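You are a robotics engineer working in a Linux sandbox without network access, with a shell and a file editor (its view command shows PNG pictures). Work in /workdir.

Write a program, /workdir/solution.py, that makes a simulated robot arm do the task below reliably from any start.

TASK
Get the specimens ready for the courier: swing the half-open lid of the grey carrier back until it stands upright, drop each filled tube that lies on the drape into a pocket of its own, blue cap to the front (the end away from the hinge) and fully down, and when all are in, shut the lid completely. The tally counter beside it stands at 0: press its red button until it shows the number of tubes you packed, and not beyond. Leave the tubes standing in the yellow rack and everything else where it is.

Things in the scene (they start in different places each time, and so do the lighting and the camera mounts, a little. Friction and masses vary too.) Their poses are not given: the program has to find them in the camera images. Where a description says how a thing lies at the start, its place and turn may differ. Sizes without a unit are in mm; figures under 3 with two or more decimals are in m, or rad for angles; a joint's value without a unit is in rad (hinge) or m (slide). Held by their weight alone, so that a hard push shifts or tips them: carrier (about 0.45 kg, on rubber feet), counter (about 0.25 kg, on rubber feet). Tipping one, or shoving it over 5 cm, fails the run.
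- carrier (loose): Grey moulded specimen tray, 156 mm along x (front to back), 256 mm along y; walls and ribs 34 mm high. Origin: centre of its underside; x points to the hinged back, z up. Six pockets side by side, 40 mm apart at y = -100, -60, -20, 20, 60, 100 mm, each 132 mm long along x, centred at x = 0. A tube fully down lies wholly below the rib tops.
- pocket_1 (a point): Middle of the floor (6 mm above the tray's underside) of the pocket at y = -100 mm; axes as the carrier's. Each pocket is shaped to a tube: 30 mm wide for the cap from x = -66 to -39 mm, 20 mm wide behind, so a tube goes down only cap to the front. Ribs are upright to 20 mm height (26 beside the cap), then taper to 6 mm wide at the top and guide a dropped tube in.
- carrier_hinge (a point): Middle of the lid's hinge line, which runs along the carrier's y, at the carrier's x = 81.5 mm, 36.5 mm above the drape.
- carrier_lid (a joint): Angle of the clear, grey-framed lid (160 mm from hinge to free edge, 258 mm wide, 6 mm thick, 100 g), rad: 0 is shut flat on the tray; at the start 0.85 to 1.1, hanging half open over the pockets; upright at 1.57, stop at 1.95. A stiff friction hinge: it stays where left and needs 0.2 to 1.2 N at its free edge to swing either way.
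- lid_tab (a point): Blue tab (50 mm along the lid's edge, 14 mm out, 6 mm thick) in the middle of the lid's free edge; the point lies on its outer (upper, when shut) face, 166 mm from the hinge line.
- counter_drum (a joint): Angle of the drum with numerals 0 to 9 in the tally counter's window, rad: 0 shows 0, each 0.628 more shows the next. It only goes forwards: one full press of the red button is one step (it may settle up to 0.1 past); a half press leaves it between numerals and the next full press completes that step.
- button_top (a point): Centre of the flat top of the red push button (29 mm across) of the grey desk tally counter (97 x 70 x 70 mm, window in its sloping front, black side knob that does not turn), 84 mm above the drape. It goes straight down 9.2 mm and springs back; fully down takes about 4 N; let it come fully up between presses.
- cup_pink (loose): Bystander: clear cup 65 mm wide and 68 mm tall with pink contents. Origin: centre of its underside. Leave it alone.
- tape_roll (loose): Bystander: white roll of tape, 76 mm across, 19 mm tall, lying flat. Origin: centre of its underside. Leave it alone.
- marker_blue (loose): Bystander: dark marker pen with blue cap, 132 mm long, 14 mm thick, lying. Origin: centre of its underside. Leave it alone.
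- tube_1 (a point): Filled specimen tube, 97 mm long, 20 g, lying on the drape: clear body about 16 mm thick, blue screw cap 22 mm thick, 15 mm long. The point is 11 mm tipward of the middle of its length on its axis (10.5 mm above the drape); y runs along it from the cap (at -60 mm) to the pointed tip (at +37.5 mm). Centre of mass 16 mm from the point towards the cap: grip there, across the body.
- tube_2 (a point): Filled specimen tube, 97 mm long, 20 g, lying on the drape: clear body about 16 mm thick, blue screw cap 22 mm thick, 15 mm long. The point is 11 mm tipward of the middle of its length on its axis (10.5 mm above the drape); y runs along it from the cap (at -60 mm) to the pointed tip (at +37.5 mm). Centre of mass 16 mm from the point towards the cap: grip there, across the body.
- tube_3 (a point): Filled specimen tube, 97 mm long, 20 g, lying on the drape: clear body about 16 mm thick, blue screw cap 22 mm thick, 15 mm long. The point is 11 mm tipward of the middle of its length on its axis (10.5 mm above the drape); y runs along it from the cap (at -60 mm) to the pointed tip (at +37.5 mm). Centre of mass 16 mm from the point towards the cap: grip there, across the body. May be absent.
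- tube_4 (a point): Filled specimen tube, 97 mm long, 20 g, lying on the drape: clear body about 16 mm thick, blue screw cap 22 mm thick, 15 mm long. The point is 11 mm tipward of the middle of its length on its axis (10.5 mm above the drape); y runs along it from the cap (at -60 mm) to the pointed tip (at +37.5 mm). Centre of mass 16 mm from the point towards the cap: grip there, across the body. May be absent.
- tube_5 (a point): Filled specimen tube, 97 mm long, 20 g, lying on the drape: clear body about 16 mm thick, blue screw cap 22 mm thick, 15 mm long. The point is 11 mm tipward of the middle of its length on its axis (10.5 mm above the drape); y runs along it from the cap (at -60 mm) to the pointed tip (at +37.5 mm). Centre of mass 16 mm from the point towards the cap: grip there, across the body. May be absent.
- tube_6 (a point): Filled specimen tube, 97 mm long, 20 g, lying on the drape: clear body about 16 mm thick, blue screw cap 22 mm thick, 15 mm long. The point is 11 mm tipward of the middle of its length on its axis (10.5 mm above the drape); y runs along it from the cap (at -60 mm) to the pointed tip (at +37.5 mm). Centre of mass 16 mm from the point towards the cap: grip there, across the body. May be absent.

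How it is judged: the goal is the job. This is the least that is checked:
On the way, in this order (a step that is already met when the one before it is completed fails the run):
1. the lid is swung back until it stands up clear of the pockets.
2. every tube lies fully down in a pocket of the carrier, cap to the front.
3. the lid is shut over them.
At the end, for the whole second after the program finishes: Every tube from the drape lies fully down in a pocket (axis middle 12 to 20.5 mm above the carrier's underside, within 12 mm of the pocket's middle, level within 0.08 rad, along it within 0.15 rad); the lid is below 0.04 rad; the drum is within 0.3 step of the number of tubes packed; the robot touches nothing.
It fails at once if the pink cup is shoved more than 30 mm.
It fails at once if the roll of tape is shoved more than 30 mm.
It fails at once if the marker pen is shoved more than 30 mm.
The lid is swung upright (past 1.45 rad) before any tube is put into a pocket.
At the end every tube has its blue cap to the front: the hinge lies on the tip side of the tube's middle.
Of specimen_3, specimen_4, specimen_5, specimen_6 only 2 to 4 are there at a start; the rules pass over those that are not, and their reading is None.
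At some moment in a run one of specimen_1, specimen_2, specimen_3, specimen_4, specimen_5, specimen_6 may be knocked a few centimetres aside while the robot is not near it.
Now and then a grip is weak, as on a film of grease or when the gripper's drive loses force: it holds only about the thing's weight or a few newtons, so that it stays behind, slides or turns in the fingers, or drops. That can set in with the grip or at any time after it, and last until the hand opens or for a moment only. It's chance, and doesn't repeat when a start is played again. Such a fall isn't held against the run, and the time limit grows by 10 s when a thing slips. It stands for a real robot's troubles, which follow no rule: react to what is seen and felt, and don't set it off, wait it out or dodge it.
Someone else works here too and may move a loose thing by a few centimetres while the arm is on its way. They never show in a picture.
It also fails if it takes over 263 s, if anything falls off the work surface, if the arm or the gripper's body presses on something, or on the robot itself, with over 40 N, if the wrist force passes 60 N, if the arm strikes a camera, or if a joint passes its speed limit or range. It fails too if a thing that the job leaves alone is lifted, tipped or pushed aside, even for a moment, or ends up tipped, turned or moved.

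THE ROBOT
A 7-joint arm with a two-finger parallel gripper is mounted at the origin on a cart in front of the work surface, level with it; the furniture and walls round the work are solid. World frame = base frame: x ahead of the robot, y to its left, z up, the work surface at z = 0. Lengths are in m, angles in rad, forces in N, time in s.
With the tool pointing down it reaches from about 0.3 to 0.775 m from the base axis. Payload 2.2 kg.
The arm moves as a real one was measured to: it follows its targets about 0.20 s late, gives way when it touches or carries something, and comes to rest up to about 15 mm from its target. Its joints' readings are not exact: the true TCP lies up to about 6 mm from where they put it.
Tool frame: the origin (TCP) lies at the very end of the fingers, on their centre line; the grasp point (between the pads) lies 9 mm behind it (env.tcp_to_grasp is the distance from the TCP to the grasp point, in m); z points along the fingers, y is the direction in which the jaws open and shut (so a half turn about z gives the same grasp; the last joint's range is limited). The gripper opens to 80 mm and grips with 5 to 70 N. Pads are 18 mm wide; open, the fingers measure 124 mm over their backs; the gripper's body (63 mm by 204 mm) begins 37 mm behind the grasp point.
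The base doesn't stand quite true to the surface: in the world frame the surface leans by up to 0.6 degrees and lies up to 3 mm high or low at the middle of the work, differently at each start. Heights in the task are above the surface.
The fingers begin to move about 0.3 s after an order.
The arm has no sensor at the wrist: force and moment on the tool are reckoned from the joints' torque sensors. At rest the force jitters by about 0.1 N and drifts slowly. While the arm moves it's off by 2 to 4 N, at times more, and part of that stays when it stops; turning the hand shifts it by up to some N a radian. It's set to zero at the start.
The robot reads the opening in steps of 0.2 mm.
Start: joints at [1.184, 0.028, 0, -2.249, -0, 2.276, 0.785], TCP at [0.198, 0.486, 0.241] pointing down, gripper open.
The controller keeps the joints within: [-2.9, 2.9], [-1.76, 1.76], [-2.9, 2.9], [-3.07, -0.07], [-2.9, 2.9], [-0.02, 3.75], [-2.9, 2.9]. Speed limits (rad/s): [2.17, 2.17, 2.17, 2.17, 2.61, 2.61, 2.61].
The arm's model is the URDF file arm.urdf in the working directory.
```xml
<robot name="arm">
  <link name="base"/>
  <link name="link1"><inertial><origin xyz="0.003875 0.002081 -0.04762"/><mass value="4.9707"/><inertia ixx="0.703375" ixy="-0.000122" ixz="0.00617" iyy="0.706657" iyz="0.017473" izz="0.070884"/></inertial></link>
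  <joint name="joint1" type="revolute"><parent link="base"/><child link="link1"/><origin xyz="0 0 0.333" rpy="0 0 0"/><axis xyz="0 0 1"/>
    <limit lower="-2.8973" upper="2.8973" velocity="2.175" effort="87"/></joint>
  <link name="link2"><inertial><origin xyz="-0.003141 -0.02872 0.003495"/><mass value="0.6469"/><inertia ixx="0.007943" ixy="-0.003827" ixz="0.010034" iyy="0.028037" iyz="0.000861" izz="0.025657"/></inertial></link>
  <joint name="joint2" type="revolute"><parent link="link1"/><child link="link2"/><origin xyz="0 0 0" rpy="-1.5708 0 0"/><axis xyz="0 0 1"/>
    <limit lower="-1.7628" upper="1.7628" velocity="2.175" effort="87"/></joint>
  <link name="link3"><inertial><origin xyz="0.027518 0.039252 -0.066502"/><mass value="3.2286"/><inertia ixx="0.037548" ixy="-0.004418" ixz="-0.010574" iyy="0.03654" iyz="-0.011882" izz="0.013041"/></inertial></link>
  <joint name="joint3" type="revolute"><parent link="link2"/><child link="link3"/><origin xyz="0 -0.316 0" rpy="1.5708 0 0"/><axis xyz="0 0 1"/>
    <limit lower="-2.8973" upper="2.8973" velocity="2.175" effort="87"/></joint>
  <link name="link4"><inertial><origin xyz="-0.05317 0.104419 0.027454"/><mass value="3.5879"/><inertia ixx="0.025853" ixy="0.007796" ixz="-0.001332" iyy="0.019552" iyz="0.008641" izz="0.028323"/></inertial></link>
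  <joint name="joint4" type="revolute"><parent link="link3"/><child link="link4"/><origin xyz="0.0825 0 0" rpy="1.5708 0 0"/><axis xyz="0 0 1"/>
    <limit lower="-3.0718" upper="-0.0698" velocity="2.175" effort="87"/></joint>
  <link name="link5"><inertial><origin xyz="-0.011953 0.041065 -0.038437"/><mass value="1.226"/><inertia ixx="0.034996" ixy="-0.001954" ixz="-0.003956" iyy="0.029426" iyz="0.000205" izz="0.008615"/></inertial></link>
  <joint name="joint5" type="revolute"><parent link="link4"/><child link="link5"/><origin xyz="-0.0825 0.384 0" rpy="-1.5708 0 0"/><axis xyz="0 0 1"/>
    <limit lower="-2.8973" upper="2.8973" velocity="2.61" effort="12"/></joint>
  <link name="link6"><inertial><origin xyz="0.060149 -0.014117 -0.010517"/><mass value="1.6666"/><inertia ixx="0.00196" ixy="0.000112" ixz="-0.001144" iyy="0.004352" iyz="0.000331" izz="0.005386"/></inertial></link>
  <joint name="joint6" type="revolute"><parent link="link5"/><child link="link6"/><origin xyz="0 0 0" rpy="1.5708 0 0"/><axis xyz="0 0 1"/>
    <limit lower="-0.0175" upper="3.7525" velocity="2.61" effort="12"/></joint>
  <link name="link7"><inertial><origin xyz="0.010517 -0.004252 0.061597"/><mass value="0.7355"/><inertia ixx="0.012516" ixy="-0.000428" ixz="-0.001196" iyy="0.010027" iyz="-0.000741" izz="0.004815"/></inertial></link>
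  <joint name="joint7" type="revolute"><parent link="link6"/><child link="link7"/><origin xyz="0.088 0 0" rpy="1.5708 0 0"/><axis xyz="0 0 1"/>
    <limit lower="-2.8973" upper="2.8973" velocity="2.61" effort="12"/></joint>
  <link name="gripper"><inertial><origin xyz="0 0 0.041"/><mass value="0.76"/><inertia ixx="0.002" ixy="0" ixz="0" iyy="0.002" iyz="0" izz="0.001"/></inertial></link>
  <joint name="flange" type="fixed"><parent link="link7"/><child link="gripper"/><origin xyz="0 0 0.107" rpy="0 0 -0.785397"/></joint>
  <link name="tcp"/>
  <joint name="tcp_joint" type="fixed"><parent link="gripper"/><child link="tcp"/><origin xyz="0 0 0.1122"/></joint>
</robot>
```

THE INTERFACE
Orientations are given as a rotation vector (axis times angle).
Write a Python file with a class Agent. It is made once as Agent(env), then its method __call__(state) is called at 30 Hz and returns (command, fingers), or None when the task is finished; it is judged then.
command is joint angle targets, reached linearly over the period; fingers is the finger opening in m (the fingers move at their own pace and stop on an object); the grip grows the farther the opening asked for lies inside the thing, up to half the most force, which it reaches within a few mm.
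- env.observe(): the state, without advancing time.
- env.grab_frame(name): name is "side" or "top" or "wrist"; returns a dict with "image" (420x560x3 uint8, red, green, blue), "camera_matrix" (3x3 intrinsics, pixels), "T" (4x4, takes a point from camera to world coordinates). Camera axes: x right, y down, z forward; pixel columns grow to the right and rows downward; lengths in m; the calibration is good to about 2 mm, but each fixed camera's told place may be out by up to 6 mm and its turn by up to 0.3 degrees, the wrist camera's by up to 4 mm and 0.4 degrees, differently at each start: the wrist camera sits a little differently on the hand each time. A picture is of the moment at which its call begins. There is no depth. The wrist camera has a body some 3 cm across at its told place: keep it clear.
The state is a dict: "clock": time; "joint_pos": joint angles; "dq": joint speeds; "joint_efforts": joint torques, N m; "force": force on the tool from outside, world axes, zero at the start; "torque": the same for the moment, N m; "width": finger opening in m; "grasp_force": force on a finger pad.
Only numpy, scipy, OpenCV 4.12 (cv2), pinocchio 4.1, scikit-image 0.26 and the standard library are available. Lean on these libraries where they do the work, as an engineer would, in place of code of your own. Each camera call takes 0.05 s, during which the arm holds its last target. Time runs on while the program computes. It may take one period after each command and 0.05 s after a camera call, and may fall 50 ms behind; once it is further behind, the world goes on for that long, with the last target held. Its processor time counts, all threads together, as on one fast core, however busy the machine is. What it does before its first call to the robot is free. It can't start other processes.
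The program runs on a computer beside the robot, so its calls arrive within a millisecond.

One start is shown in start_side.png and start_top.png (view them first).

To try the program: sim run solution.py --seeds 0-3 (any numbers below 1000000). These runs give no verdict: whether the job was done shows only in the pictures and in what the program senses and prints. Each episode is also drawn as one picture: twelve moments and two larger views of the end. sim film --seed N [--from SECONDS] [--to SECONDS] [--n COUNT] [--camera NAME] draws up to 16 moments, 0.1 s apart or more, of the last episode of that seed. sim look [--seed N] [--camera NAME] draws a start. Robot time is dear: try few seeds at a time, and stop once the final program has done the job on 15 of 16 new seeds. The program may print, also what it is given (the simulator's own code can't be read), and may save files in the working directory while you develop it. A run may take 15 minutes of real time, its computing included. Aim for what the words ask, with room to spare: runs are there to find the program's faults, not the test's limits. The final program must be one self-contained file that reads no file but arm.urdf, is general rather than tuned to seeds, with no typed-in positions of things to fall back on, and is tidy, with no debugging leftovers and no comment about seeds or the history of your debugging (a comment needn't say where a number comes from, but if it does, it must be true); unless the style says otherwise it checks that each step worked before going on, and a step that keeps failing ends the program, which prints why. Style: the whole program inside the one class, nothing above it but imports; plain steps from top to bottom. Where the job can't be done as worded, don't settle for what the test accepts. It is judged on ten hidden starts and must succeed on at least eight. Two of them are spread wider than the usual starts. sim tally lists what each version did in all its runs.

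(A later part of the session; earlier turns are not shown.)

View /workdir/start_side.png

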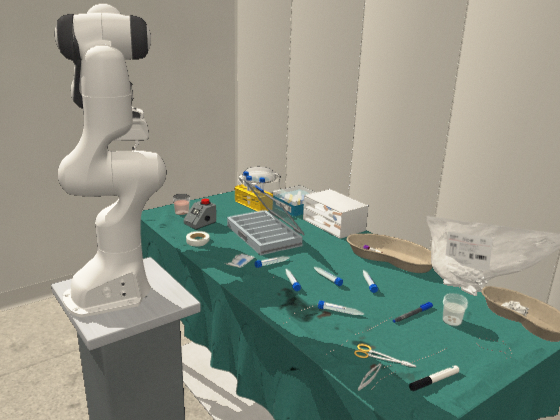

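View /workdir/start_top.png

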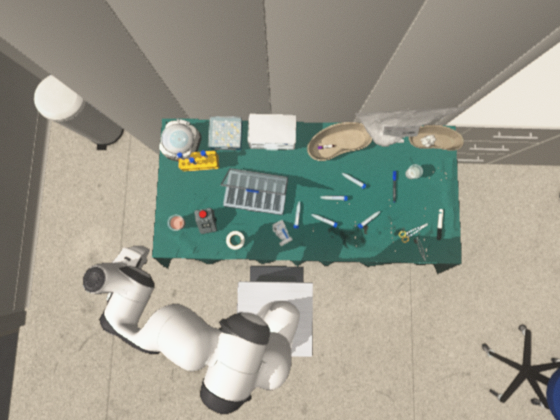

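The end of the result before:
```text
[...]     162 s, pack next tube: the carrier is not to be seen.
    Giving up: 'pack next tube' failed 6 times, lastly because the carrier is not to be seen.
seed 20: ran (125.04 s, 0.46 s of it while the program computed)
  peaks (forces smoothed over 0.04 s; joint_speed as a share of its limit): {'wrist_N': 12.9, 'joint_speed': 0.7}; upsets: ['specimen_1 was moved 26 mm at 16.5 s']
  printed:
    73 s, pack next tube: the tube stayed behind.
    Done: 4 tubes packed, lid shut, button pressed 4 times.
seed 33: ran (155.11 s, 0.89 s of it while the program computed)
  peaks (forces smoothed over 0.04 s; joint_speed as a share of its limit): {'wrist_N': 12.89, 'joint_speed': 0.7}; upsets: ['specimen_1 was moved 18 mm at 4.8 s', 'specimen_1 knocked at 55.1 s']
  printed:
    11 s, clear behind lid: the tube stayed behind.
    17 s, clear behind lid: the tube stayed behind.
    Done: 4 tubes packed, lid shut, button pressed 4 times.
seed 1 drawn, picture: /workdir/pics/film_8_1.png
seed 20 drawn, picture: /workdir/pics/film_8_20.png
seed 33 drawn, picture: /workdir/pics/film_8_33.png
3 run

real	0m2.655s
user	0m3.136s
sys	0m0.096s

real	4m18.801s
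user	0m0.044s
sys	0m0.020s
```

```bash
cd /workdir; python3 dev/show.py 33 0 32; cp /tmp/m.png /tmp/m2.png;  python3 dev/show.py 20 60 85; python3 dev/show.py 1 140 170; cp /tmp/m.png /tmp/m4.png; python3 dev/show.py 1 10 75
```

View /tmp/m.png

View /tmp/m3.png

View /tmp/m2.png

View /tmp/m4.png

```text
0.0 measure_lid 1.02
3.8 measure_lid 1.0
3.8 inspect_lid [ 0.5044  0.0146  0.002  -0.0769] 1.0
8.6 touch_down -0.0018 0.0 7.2
9.8 set_fingers 0.0164 6.2 [ 0.0003 -0.0002 -0.     -0.0006]
15.4 touch_down -0.0019 0.0 6.8
16.5 set_fingers 0.0161 34.9 [ 0.0001 -0.0001  0.     -0.0004]
22.2 touch_down -0.0019 0.0 7.2
23.3 set_fingers 0.0161 34.9 [0.0002 0.0003 0.0001 0.0001]
29.8 set_fingers 0.04 0.0 [0.0005 0.0002 0.     0.0013]
70.6 touch_down 0.0031 -0.0004 9.4
71.7 set_fingers 0.0161 34.9 [ 0.0003 -0.0002  0.0001 -0.0009]
76.6 inspect_pockets [0.486  0.187  0.0027 0.0104] [0 0 0 1 1 1] []
145.8 measure_held_cap [0.0338 0.0019 0.0056]
147.1 track_carrier True [0.5223 0.1341 0.002  0.14  ]
147.9 track_carrier True [0.5222 0.1343 0.002  0.14  ]
148.6 set_fingers 0.0319 0.0 [ 0.0003 -0.0003  0.0001 -0.0004]
150.5 inspect_pockets [0.526  0.133  0.002  0.1405] [0 1 1 1 1 1] []
150.5 inspect_pockets [0.526  0.133  0.002  0.1403] [0 1 1 1 1 1] []
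10.7 measure_lid 1.61
10.7 inspect_lid [0.5301 0.1303 0.0026 0.1364] 1.61
13.5 touch_down 0.0338 0.0 6.4
15.4 inspect_pockets [0.5259 0.1328 0.0018 0.1389] [0 0 0 0 0 0] []
22.1 touch_down -0.0003 -0.0002 2.6
23.2 set_fingers 0.0161 34.9 [ 0.0001  0.0002  0.0001 -0.0007]
33.3 set_fingers 0.04 0.0 [0.0009 0.0001 0.0006 0.0005]
36.0 inspect_pockets [0.526  0.1329 0.0018 0.1398] [0 0 0 0 0 0] []
42.8 touch_down -0.0001 -0.0002 16.6
43.8 set_fingers 0.0161 26.2 [ 0.0004 -0.0001 -0.0001 -0.0005]
49.1 inspect_pockets [0.526  0.1329 0.0019 0.1398] [0 0 0 0 0 0] []
56.0 touch_down -0.0001 -0.0002 16.8
57.0 set_fingers 0.0161 35.0 [ 0.0003 -0.0001 -0.0001 -0.0006]
67.3 set_fingers 0.04 0.0 [0.001  0.     0.0004 0.0009]
70.2 inspect_pockets [0.526  0.1329 0.0019 0.1397] [0 0 0 0 0 0] []
```

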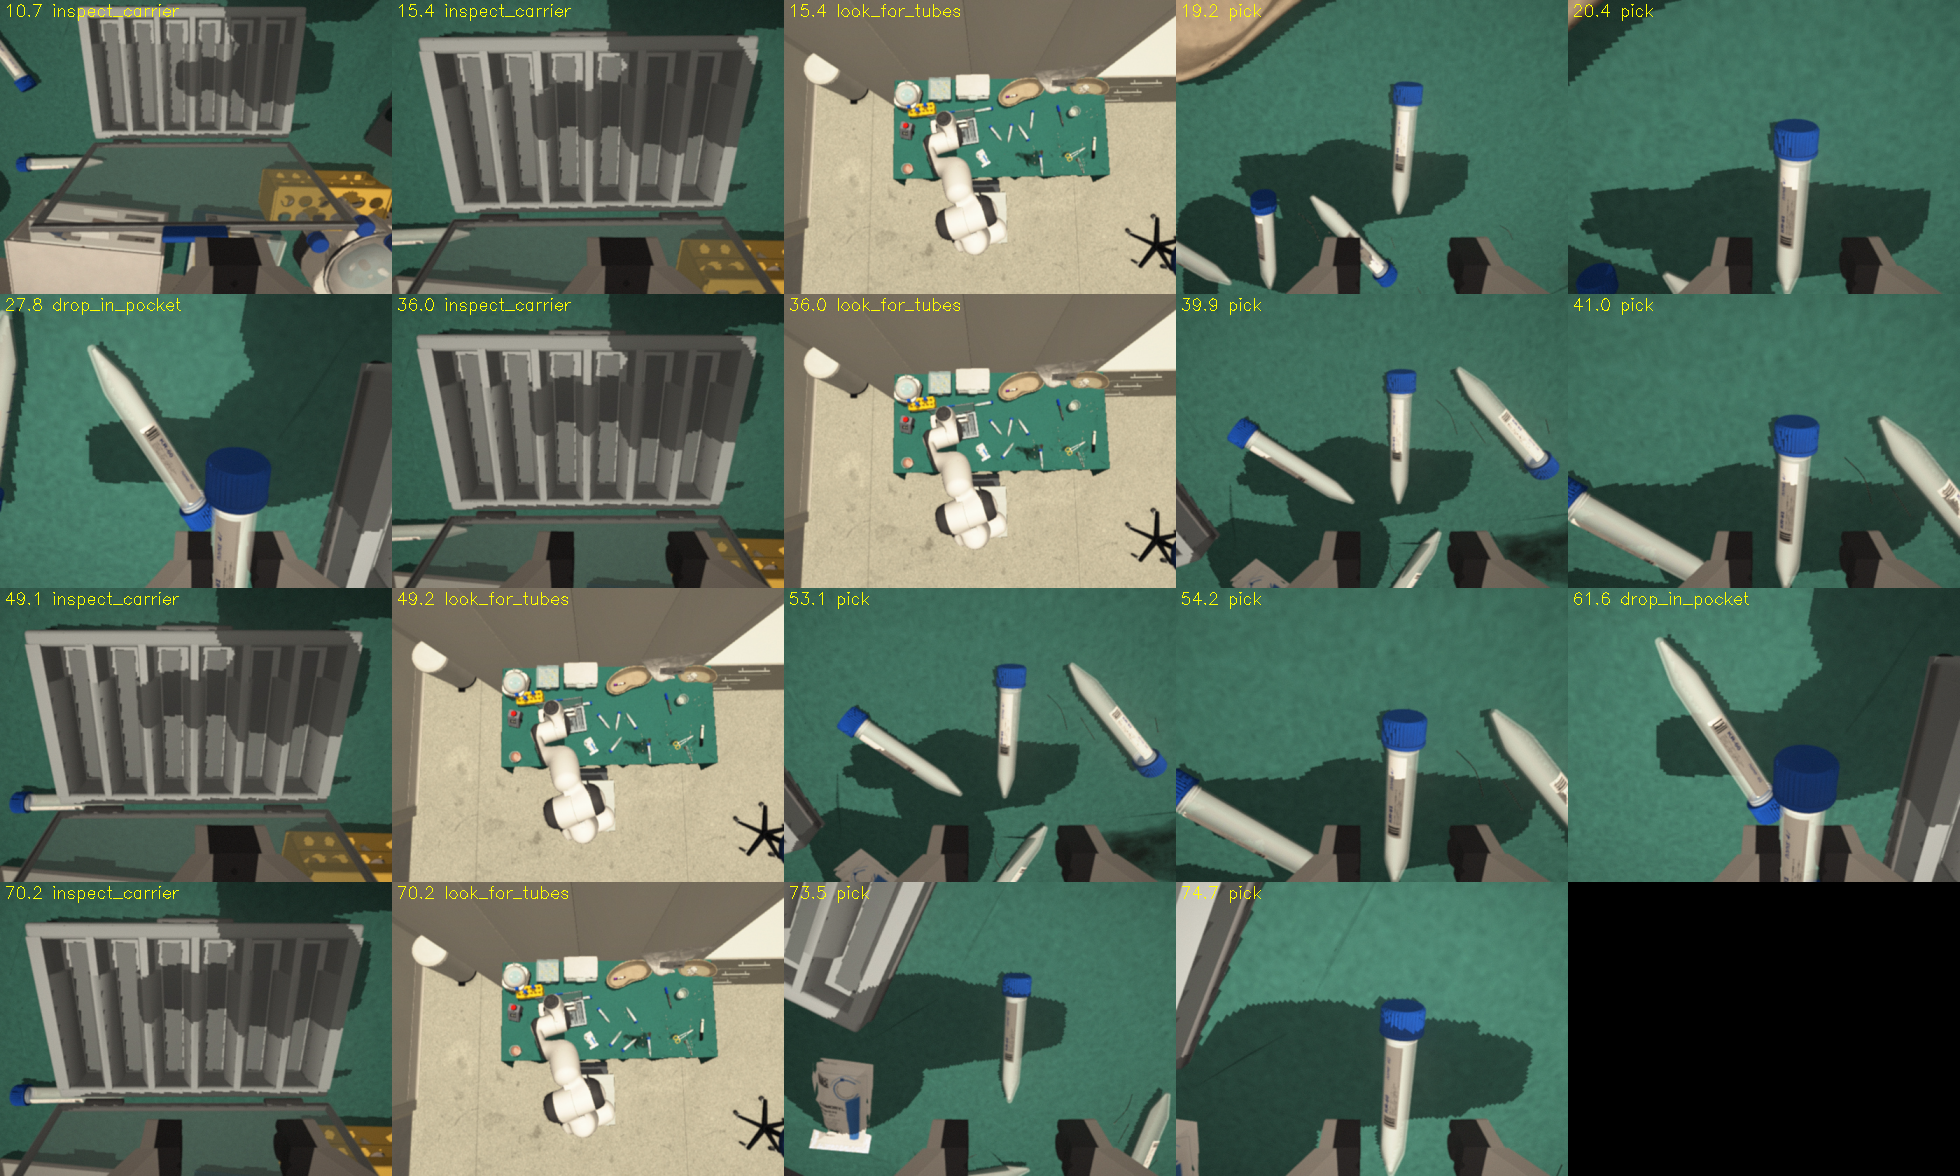

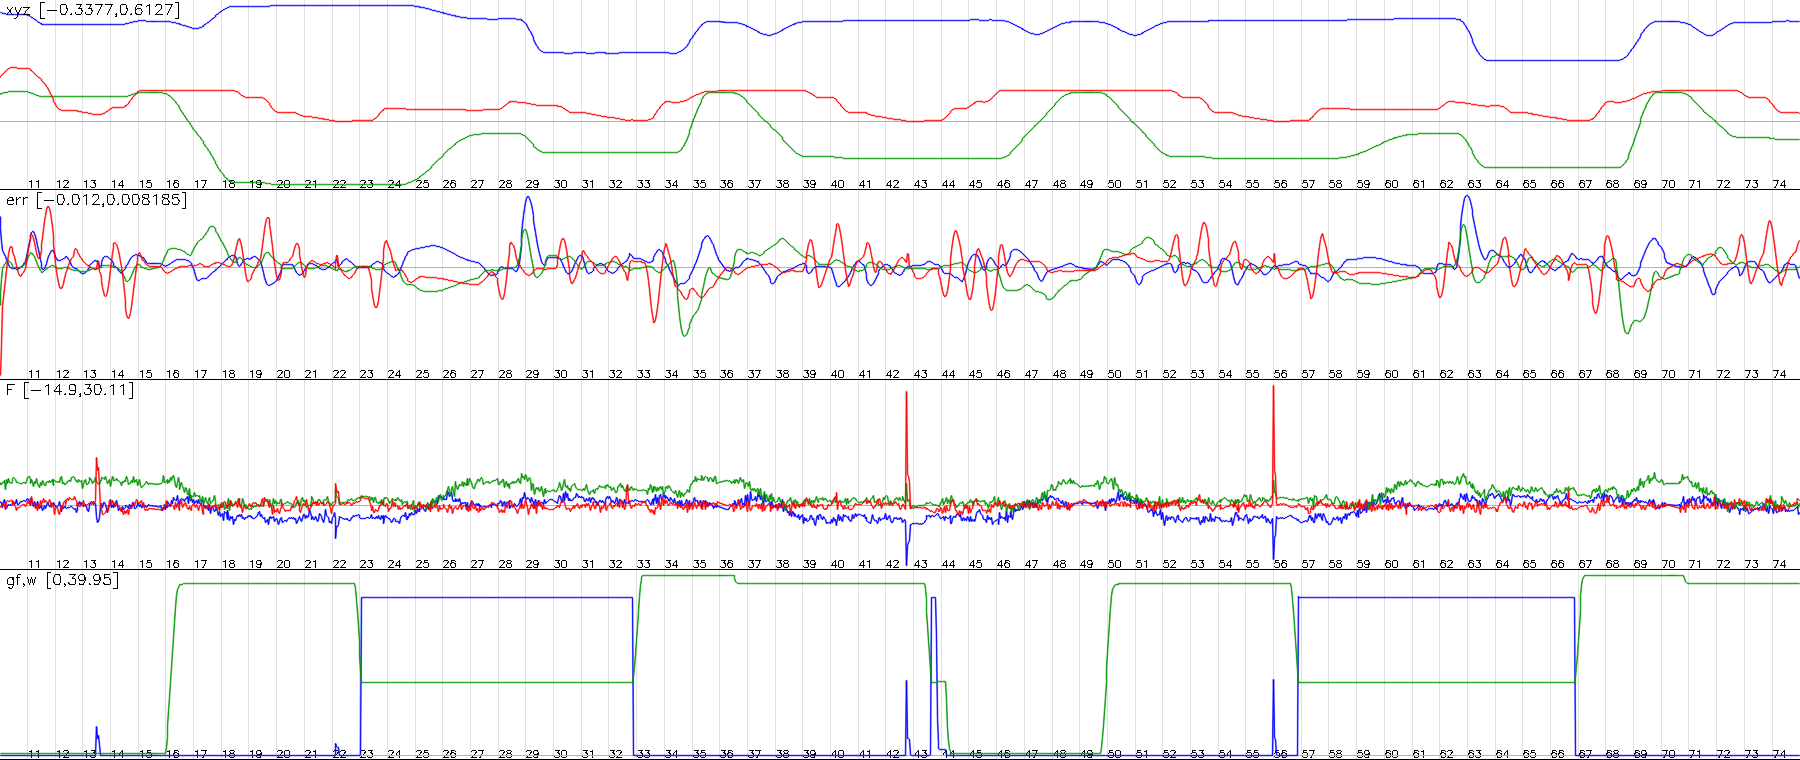

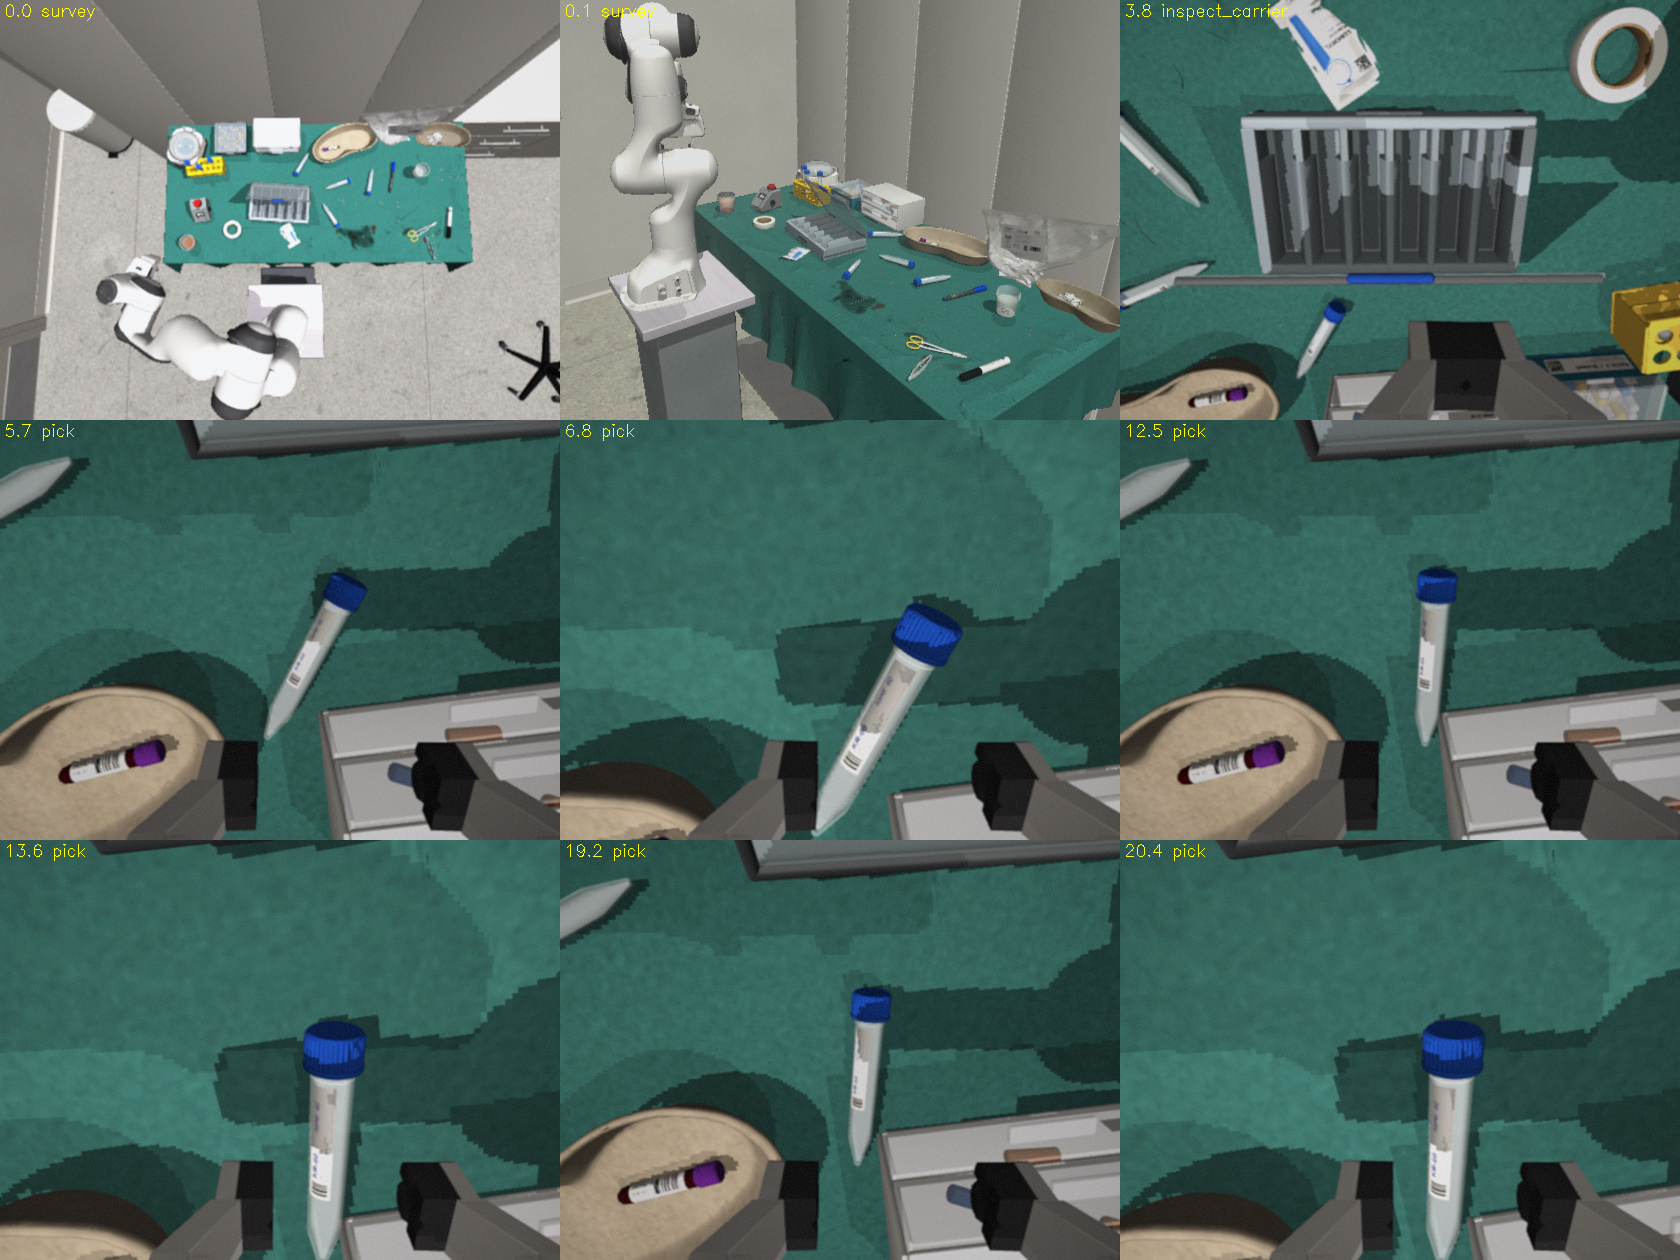

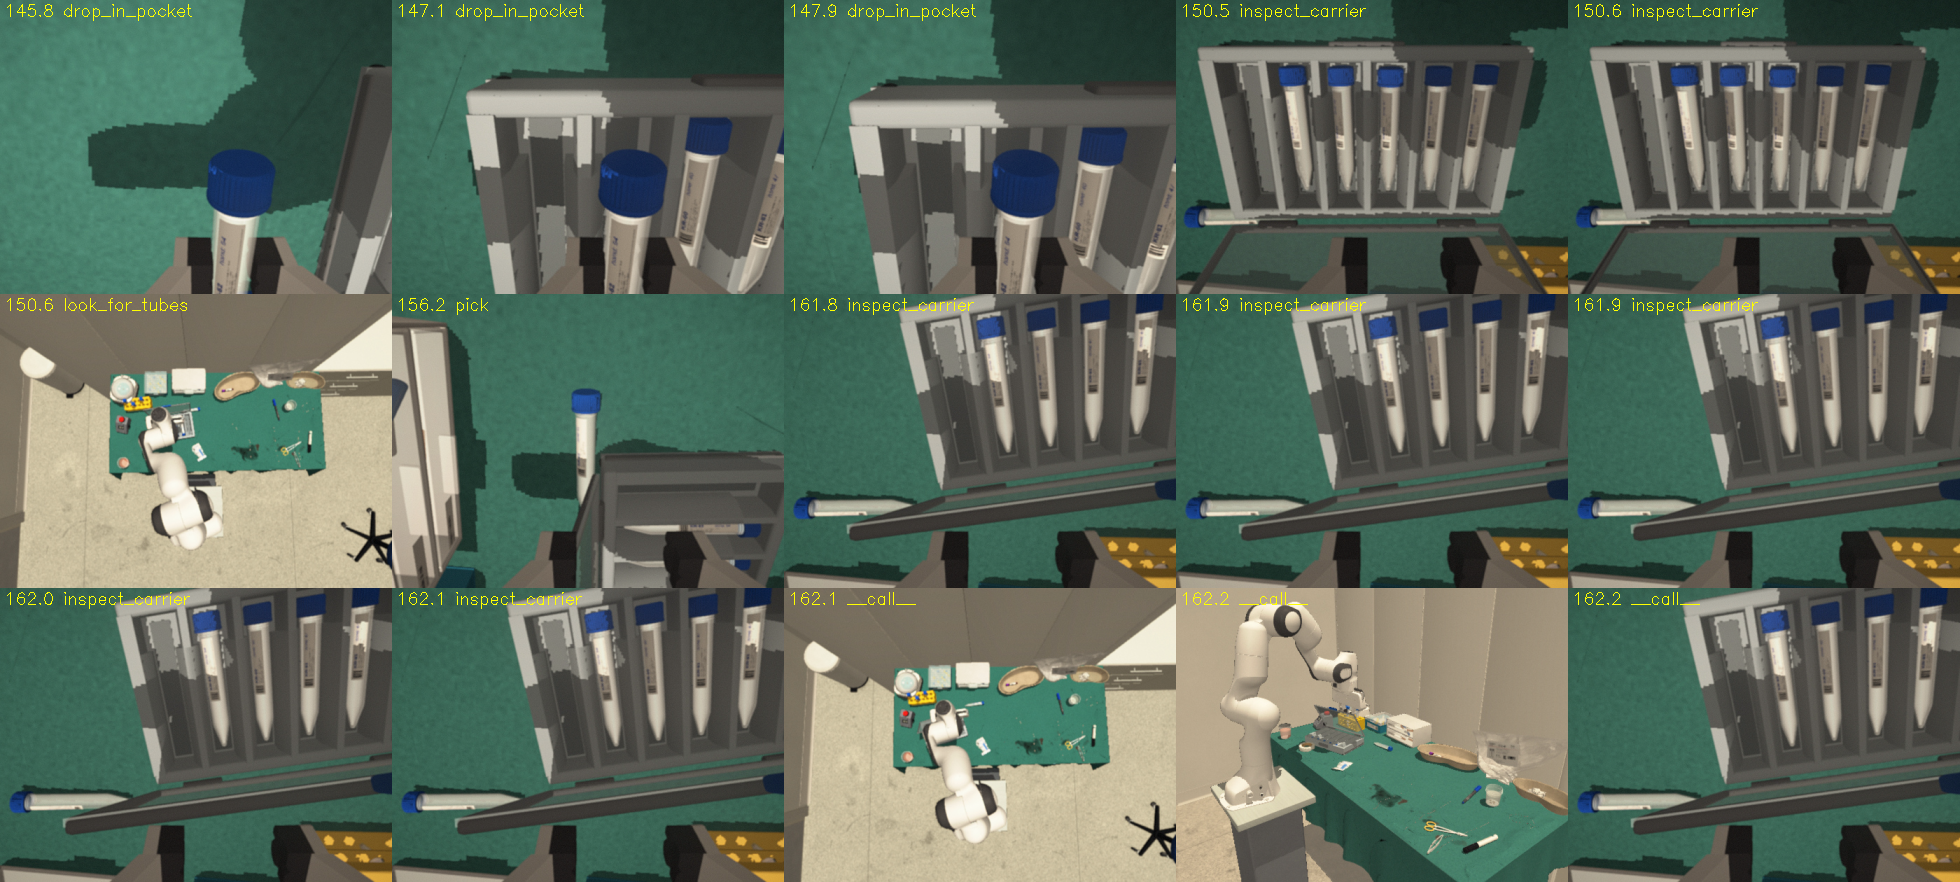

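```bash
cd /workdir; python3 - <<'E'
exec(open('dev/ed.py').read())
method('job','''
    def job(self):
        self.survey()
        yield from self.persist(self.align_cameras)
        yield from self.persist(self.clear_behind_lid)
        yield from self.persist(self.open_lid)
        yield from self.persist(self.feel_level)
        while (yield from self.persist(self.pack_next_tube, tries=6)):
            pass
        count = int(self.filled.sum())
        yield from self.persist(self.shut_lid)
        for _ in range(count):
            yield from self.persist(self.press_button)
        yield from self.rise(0.18)
        print(f"Done: {count} tubes packed, lid shut, button pressed {count} times.")
''')
method('clear_behind_lid','''
    def clear_behind_lid(self):
        """Moves the tubes that the upright lid would shut in out into the open."""
        for tube in self.find_loose_tubes(self.look("top")):
            if self.shut_in(tube, self.lid):
                yield from self.pick(tube)
                yield from self.set_down()
''')
rep('''        self.cleared = []  # places behind the lid from which a tube was taken
''','')
rep('''        yield from self.inspect_pockets()
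        before = self.filled.sum()
''','''        if self.lid < self.UPRIGHT - 0.10:
            yield from self.open_lid()
        yield from self.inspect_pockets()
        before = self.filled.sum()
''')
rep('''            yield from self.pick(min(tubes, key=lambda tube: self.plan_grip(tube, self.clutter)[0]))
''','''            tube = min(tubes, key=lambda tube: self.plan_grip(tube, self.clutter)[0] + self.distance(tube, self.carrier))
            if self.shut_in(tube, self.HALF_OPEN):
                yield from self.lower_lid(self.HALF_OPEN)
                yield from self.rise(0.24)
                yield from self.pick(tube)
                raise RuntimeError("a tube had to be fetched from behind the lid")
            yield from self.pick(tube)
''')
method('pick','''
    def pick(self, tube):
        """Grips a tube and lifts it, looking again if it needs a nudge, is moved or stays behind."""
        rest = self.support_height(tube)
        on_drape, clutter = rest < 0.01, self.clutter
        for _ in range(5):
            tube, clutter = yield from self.sight(tube, clutter)
            _, grip, self.opening, squeeze = self.plan_grip(tube, clutter)
            nudge = self.plan_nudge(tube, clutter) if squeeze > 0.007 else None
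            if nudge:
                self.report("nudging a hemmed-in tube clear")
                yield from self.push(*nudge, rest - 0.01 * on_drape, rest + 0.011)
                continue
            if squeeze > 0.013:
                raise RuntimeError("a tube lies where the hand has no room")
            yield from self.travel(self.at_height(grip, rest + 0.045))
            if on_drape and self.nearest(self.find_caps(self.look("wrist"), tube[2]), tube, 0.009) is None:
                self.report("the tube moved as the hand came down")
                continue
            yield from self.move(self.at_height(grip, rest + 0.027), settle=0)
            height = yield from self.touch_down(0.045)
            if height > rest + 0.011:
                raise RuntimeError("a finger landed on something beside the tube")
            yield from self.move(self.at_height(grip, (height if on_drape else max(height, rest)) + 0.0015), settle=0)
            yield from self.set_fingers(0.0)
            yield from self.rise(0.065)
            if self.holding():
                return
            self.report("the tube stayed behind")
        raise RuntimeError("the tube could not be lifted")

    def sight(self, tube, clutter):
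        """Hovers over a tube, turned to grip it. Returns the tube and the clutter as the wrist camera sees them."""
        rest, hover = self.support_height(tube), None
        for _ in range(3):
            _, grip, self.opening, _ = self.plan_grip(tube, clutter)
            if hover is not None and self.distance(grip, hover) < 0.025 and abs(grip[3] - hover[3]) < 0.5:
                break
            hover = self.at_height(grip, rest + 0.125)
            while self.overlap(hover, self.opening, self.obstacles()) > 0.003:
                hover[2] += 0.02
            yield from self.travel(hover)
            view = self.look("wrist")
            if rest < 0.01:
                seen = self.nearest(self.find_loose_tubes(view), tube, 0.08)
            else:
                seen = self.nearest(self.sort_carried_tubes(view)[1], tube, 0.06)
            if seen is None:
                self.misses.append(tube)
                raise RuntimeError("the tube is not where it was seen")
            tube, clutter = seen, self.find_clutter(view, seen, 0.17)
        return tube, clutter
''')
rep('''            print(f"{self.state['clock']:.0f} s, {name}: {reason}.")
        raise RuntimeError(f"'{name}' failed {tries} times, lastly because {reason}")
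''','''            self.report(f"{name}: {reason}")
        raise RuntimeError(f"'{name}' failed {tries} times, lastly because {reason}")

    def report(self, event):
        print(f"{self.state['clock']:.0f} s, {event}.")
''')
method('shut_lid','''
    def lower_lid(self, angle):
        """Sweeps the lid forwards to an angle with the tips of the shut fingers."""
        self.opening = 0.0
        yield from self.inspect_lid()
        y = min((0.0, -0.05, 0.05, -0.10, 0.10),
                key=lambda y: max(np.linalg.norm(self.over_carrier(0.13, y, 0)[:2]), self.REACH - 0.02))

        def pushing(angle):
            x, _, z = self.lid_point(angle + 0.02, self.LID_LENGTH - 0.012)
            return self.over_carrier(x + 0.009, y, z)

        behind = pushing(self.lid + 0.16)
        yield from self.move(self.at_height(behind, 0.25), behind, settle=0.1)
        yield from self.follow([pushing(a) for a in self.ramp(self.lid + 0.16, angle, 1 + 2 * abs(self.lid - angle))])
        yield from self.wait(0.2)
        self.lid = angle

    def shut_lid(self):
        """Lowers the lid and presses it home; it is shut if it stops at the height of the tray plus its own."""
        yield from self.lower_lid(0.10)
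        height = yield from self.touch_down(0.04, pad_force=2.5)
        yield from self.rise(0.13)
        gap = height - self.WALL_TOP - 0.006
        if abs(gap) > 0.004:
            raise RuntimeError(f"the lid stopped {1000 * gap:.0f} mm from shut")
        lid = self.measure_lid(self.look("wrist"))
        if lid is None or lid > 0.15:
            raise RuntimeError("the lid did not stay down")
        self.lid = 0.0
''')
method('inspect_carrier','''
    def inspect_carrier(self, x, height):
        """Finds the carrier afresh from above, in case it was moved. Returns the view."""
        lost = False
        for _ in range(4):
            viewpoint = self.over_carrier(-0.06, 0.019, 0.32) if lost else self.over_carrier(x, 0.019, height)
            if not np.allclose(self.pose, viewpoint, atol=0.008):
                yield from self.travel(viewpoint)
            view, before = self.look("wrist"), self.carrier
            try:
                self.carrier = self.fit_carrier(view, self.search_carrier(view, before, 0.24, 0.5), [0, 1, 2, 3])
            except RuntimeError:
                lost = True
                continue
            if not lost and self.distance(before, self.carrier) < (0.013 if height < 0.2 else 0.03):
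                return view
            lost = False
        raise RuntimeError("the carrier is not to be seen")
''')
rep('''    def fit_carrier(self, view, free):
        """The carrier's pose with the given components fitted to its outline."""
        pose = self.carrier.copy()''','''    def fit_carrier(self, view, guess, free):
        """The carrier's pose, with the free components of the guess fitted to its outline."""
        pose = guess.copy()''')
rep('0.05 * (pose - self.carrier)[:3]','0.05 * (pose - guess)[:3]')
rep('self.fit_carrier(view, free=[0])','self.fit_carrier(view, self.carrier, [0])')
rep('''        self.carrier = self.search_carrier(top, np.array([0.5, 0, 0, 0]), 0.6, 0.8)
        self.carrier = self.fit_carrier(top, free=[0, 1, 3])
''','''        self.carrier = self.fit_carrier(top, self.search_carrier(top, np.zeros(4), self.REACH, 0.8), [0, 1, 3])
''')
method('inspect_pockets','''
    def inspect_pockets(self):
        self.filled, self.strays = self.sort_carried_tubes((yield from self.inspect_carrier(0.0, 0.16)))

    def sort_carried_tubes(self, view):
        """Which pockets hold a tube fully down, cap to the front, and the tubes that lie astray on the tray."""
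        filled, strays = np.zeros(len(self.POCKETS_Y), bool), []
        on_ribs = self.carrier[2] + self.WALL_TOP + self.CAP_RADIUS
        for tube in self.find_tubes(view, self.carrier[2] + self.SEAT_Z, contrast=-np.inf):
            pocket = self.pocket_under(tube, 0.007)
            x, y, _ = self.on_plane(view, self.project(view, tube[:3]), on_ribs - 0.008)
            if pocket is not None and -0.063 < self.to_local(self.carrier, tube[:3])[0] < -0.046:
                filled[pocket] = True
            elif self.on_carrier(self.to_world([x, y, 0, tube[3]], [[0, 0, 0], [-0.03, 0, 0]]), 0.0).any():
                strays.append(np.array([x, y, on_ribs, tube[3]]))
        return filled, strays
''')
rep('''    def holding(self):''','''    def shut_in(self, tube, lid_angle):
        """Whether the hand lacks room at a tube while the lid is upright, and has more at the given angle."""
        squeeze = self.plan_grip(tube, self.clutter[:0], self.UPRIGHT)[3]
        return squeeze > 0.004 and self.plan_grip(tube, self.clutter[:0], lid_angle)[3] < squeeze - 0.002

    def holding(self):''')
method('fit_cap','''
    def fit_nearest_cap(self, view):
        """Middle, in the hand's frame, of the cap that looks biggest, from the place and size of its outline."""
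        hand, blue = view["hand"], np.uint8(view["blue"] > 0.2)
        _, radius, _, pixel = cv2.minMaxLoc(cv2.distanceTransform(blue, cv2.DIST_L2, 5))
        if radius < 10:
            return None
        outline = np.vstack(cv2.findContours(blue, cv2.RETR_EXTERNAL, cv2.CHAIN_APPROX_NONE)[0])[:, 0]
        outline = outline[np.linalg.norm(outline - pixel, axis=1) < 1.7 * radius]
        angles = np.linspace(0, 2 * np.pi, 72, endpoint=False)
        normals, rims = np.array([np.cos(angles), np.sin(angles)]), self.cap_rims()

        def misfit(middle):
            extent = np.max(self.project(view, self.to_world(hand, middle + rims)) @ normals, axis=0)
            return np.max(outline @ normals - extent, axis=1)

        guess = self.to_local(hand, self.on_plane(view, np.array(pixel), hand[2] + 0.008))
        return least_squares(misfit, guess, loss="cauchy", f_scale=1.5, x_scale=0.01).x
''')
method('measure_held_cap','''
    def measure_held_cap(self, view):
        """Where the held tube's cap is in the hand's frame; fails unless the tube sits level and straight."""
        if not self.holding():
            raise RuntimeError("the tube fell out of the fingers")
        cap = self.fit_nearest_cap(view)
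        if cap is None or not np.all(np.abs(cap - [0.045, 0, 0.007]) < [0.028, 0.009, 0.011]):
            raise RuntimeError("the tube is not held fit for a pocket")
        return cap
''')
i=s.index('        options = sorted('); j=s.index('        best = np.inf, None, None, np.inf')
s=s[:i]+'''        skews = (0, -0.18, 0.18, -0.4, 0.4, -0.6, 0.6, -0.8, 0.8, -0.95, 0.95)
        slides = (0, -0.007, 0.007, -0.013, 0.016, 0.026, 0.036, -self.CAP_TO_GRIP)
        options = sorted((4 * (flip or abs(slide) > 0.03) + 2.5 * abs(skew) + 50 * abs(slide) + 100 * (0.011 - play),
                          flip, skew, slide, play)
                         for flip, skew, slide, play in itertools.product((0, 1), skews, slides, (0.011, 0.007)))
'''+s[j:]
rep('''            opening = 0.016 / np.cos(skew) + 0.018 * abs(np.tan(skew)) + 2 * play
''','''            thickness = 0.022 if slide < -0.03 else 0.016
            opening = min(thickness / np.cos(skew) + 0.018 * abs(np.tan(skew)) + 2 * play, 0.08)
''')
rep('''        grip moves along the tube, comes askew (the closing fingers turn the tube) or the other way round.
''','''        grip moves along the tube or comes askew, so that the closing fingers turn the tube. Grips at the very
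        end or the other way round come last, as the tube must then be set down and gripped again.
''')
rep('''            allowed = max(self.overlap(pose, opening, columns) for pose in (start, goal)) + 0.001
            if all(np.linalg.norm(pose[:2]) > 0.3 and self.overlap(pose, opening, columns) < allowed for pose in poses):
''','''            if all(clear(pose) for pose in poses):
''')
rep('''        routes = [[goal]]
''','''
        def clear(pose):  # straight above either end the hand has no less room than at that end
            return (any(self.distance(pose, end) + 0.1 * abs(pose[3] - end[3]) < 0.003 for end in (start, goal))
                    or np.linalg.norm(pose[:2]) > 0.28 and self.overlap(pose, opening, columns) == 0)

        routes = [[goal]]
''')
save()
E
python3 dev/maps.py 1 18 19 26 33 37 38; python3 - <<'E'
import sys; sys.path.insert(0,'dev')
from off import *
from scipy.spatial import cKDTree
for s in (1,20,33):
    F,L,N=load(s); print(s,[ (a.fit_nearest_cap(replay(f))*1e3).round(1).tolist() for f in F if f['by']=='drop_in_pocket'])
    f=[f for f in F if f['by']=='inspect_carrier' and f['st']['clock']<151 and f['T'][2,3]<.3][-1]; v=replay(f); print([a.to_local(a.carrier,x[:3])[:2] for x in a.find_tubes(v,a.carrier[2]+.017,-9)]); print(N[-20:])
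V=[]
for f in F[2:4]:
    v=replay(f); m=(v['warm']>.2); m[:240]=0; m[:,230:]=0
    c=max(cv2.findContours(m.astype(np.uint8),0,1)[0],key=len)[:,0].astype(float); c=np.array([[x,c[c[:,0]==x,1].min()] for x in np.unique(c[:,0])]); V.append((v,c))
for z in (.02,.03,.035,.04,.045,.05,.06):
    A,B=[a.on_plane(v,c,z) for v,c in V]; print(z,np.percentile(cKDTree(A).query(B)[0],[30,50,70])*1e3)
E
```

```text
1 [20.3, 'pre 11.1 0.007', 'nudge1', 0.0, 0.0, 0.0, 0.4, 0.4]
18 [6.8, 'pre 4.9 0.006', 0.0, 0.0, 0.0]
19 [0.0, 10.9, 'pre 0.4 0.000', 0.0, 0.0, 0.0, 1.1]
26 [6.8, 'pre 1.8 0.001', 0.0, 0.8, 1.0]
33 [20.4, 'pre 1.4 0.000', 3.7, 'pre 0.0 0.000', 0.0, 1.0]
37 [3.3, 'pre 4.9 0.006', 0.0, 0.0, 0.0, 0.0, 1.0]
38 [16.7, 'pre 10.2 0.007', 0.0, 0.4, 0.0, 0.0, 1.1]
1 [[32.1, 2.9, 5.0], [30.8, 2.9, 5.7], [33.0, 2.4, 4.9], [32.8, 2.4, 4.5], [32.9, 2.4, 4.9], [37.3, 2.8, 5.0], [37.1, 2.8, 4.7], [37.1, 2.8, 4.9], [37.4, 2.3, 4.5], [37.2, 2.3, 4.4], [37.2, 2.3, 4.2], [33.1, 3.0, 5.1], [33.1, 3.1, 5.2], [33.0, 3.1, 5.0], [34.0, 1.9, 5.6], [33.8, 1.9, 5.5], [33.8, 1.9, 5.4]]
[array([-0.0549,  0.0996]), array([-0.054 , -0.0617]), array([-0.0538, -0.0212]), array([-0.0537,  0.0602]), array([-0.053 ,  0.0203]), array([ 0.0879, -0.1789])]
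['110.3 track_carrier True [0.5226 0.1353 0.0021 0.1399]', '111.0 set_fingers 0.0319 0.0 [ 0.0003 -0.0005 -0.0002 -0.0004]', '112.8 inspect_pockets [0.526  0.133  0.002  0.1401] [0 0 0 1 1 1] []', '112.8 inspect_pockets [0.5261 0.1331 0.002  0.1402] [0 0 0 1 1 1] []', '119.4 touch_down 0.0019 -0.0002 9.1', '120.5 set_fingers 0.0161 34.9 [ 0.001   0.0002 -0.0001  0.0031]', '124.9 measure_held_cap [0.0329 0.003  0.005 ]', '126.3 track_carrier True [0.5227 0.1348 0.002  0.1402]', '127.1 track_carrier True [0.5223 0.135  0.002  0.1402]', '127.7 set_fingers 0.0319 0.0 [ 0.     -0.0002  0.0003 -0.0012]', '129.6 inspect_pockets [0.5261 0.133  0.002  0.14  ] [0 0 1 1 1 1] []', '129.6 inspect_pockets [0.5261 0.1331 0.002  0.14  ] [0 0 1 1 1 1] []', '138.0 touch_down 0.0006 -0.0002 0.9', '139.1 set_fingers 0.0161 34.5 [ 0.0003  0.0002 -0.0002  0.0008]', '145.8 measure_held_cap [0.0338 0.0019 0.0056]', '147.1 track_carrier True [0.5223 0.1341 0.002  0.14  ]', '147.9 track_carrier True [0.5222 0.1343 0.002  0.14  ]', '148.6 set_fingers 0.0319 0.0 [ 0.0003 -0.0003  0.0001 -0.0004]', '150.5 inspect_pockets [0.526  0.133  0.002  0.1405] [0 1 1 1 1 1] []', '150.5 inspect_pockets [0.526  0.133  0.002  0.1403] [0 1 1 1 1 1] []']
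20 [[37.0, -0.1, 5.2], [37.2, 0.1, 5.2], [37.2, 0.1, 5.6], [37.6, -0.4, 4.7], [37.8, -0.3, 4.8], [37.9, -0.2, 5.2], [37.5, -0.2, 4.9], [37.7, -0.1, 5.1], [37.7, -0.0, 5.4], [20.1, -0.2, 5.5], [20.4, 0.1, 5.8], [20.4, 0.1, 6.0]]
[array([-0.0535,  0.1003]), array([-0.0533, -0.019 ]), array([-0.0529,  0.0182]), array([-0.0528,  0.0592])]
['94.6 inspect_pockets [0.4862 0.1871 0.0028 0.0121] [0 0 1 1 1 1] []', '98.3 inspect_pockets [0.4863 0.187  0.0027 0.012 ] [0 0 1 1 1 1] []', '99.6 measure_lid 1.62', '99.6 inspect_lid [0.4897 0.1846 0.0035 0.0075] 1.62', '106.1 touch_down 0.039 -0.0004 7.2', '107.1 measure_lid -0.1', '107.1 find_button None', '107.1 find_button [0.3867 0.383  0.0835]', '108.7 find_button [0.3761 0.3868 0.0835]', '109.5 find_button [0.3758 0.387  0.0835]', '110.9 touch_down 0.0823 -0.0004 0.5', '112.8 find_button [0.3759 0.387  0.0835]', '112.8 find_button [0.3759 0.387  0.0835]', '114.2 touch_down 0.0821 -0.0004 0.6', '116.1 find_button [0.376  0.3874 0.0835]', '116.1 find_button [0.376  0.3874 0.0835]', '117.6 touch_down 0.0822 -0.0004 0.5', '119.4 find_button [0.376  0.3875 0.0835]', '119.4 find_button [0.376  0.3874 0.0835]', '120.9 touch_down 0.0822 -0.0004 0.5']
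33 [[35.4, -0.6, 3.9], [35.5, -0.4, 4.0], [35.5, -0.4, 4.2], [37.0, -0.5, 3.6], [37.1, -0.4, 3.6], [37.2, -0.4, 4.0], [37.3, -0.4, 4.1], [37.3, -0.3, 3.8], [37.2, -0.4, 3.9], [36.7, -0.8, 3.4], [37.0, -0.6, 4.0], [37.0, -0.6, 3.8], [32.1, -1.2, 4.5], [32.0, -1.1, 4.7], [32.0, -1.1, 4.5]]
[array([-0.0568,  0.0603]), array([-0.0542, -0.022 ]), array([-0.053 ,  0.0184]), array([-0.0535,  0.1019])]
['123.5 inspect_pockets [ 0.5029  0.0173 -0.0005 -0.0748] [0 0 1 1 1 1] []', '128.3 inspect_pockets [ 0.5029  0.0172 -0.0005 -0.0746] [0 0 1 1 1 1] []', '129.6 measure_lid 1.6', '129.6 inspect_lid [ 0.5048  0.0144  0.0004 -0.0801] 1.6', '136.1 touch_down 0.0393 -0.0007 10.3', '137.0 measure_lid -0.1', '137.0 find_button None', '137.0 find_button [0.5042 0.3615 0.0804]', '138.9 find_button [0.4972 0.3667 0.0804]', '139.7 find_button [0.497  0.3669 0.0804]', '141.1 touch_down 0.0835 -0.0007 0.5', '142.9 find_button [0.4971 0.3669 0.0804]', '142.9 find_button [0.4971 0.3669 0.0804]', '144.4 touch_down 0.0829 -0.0007 0.5', '146.2 find_button [0.4974 0.3675 0.0804]', '146.2 find_button [0.4974 0.3675 0.0804]', '147.7 touch_down 0.0833 -0.0007 0.5', '149.5 find_button [0.4974 0.3676 0.0804]', '149.5 find_button [0.4974 0.3677 0.0804]', '151.0 touch_down 0.0833 -0.0007 0.5']
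0.02 [2.6738 4.4186 8.0245]
0.03 [1.4471 2.3893 4.7247]
0.035 [2.0253 3.3863 3.8631]
0.04 [2.2401 3.3057 5.221 ]
0.045 [2.1038 4.556  6.0351]
0.05 [2.9223 5.026  7.8438]
0.06 [ 4.9796  8.6042 11.3711]
```

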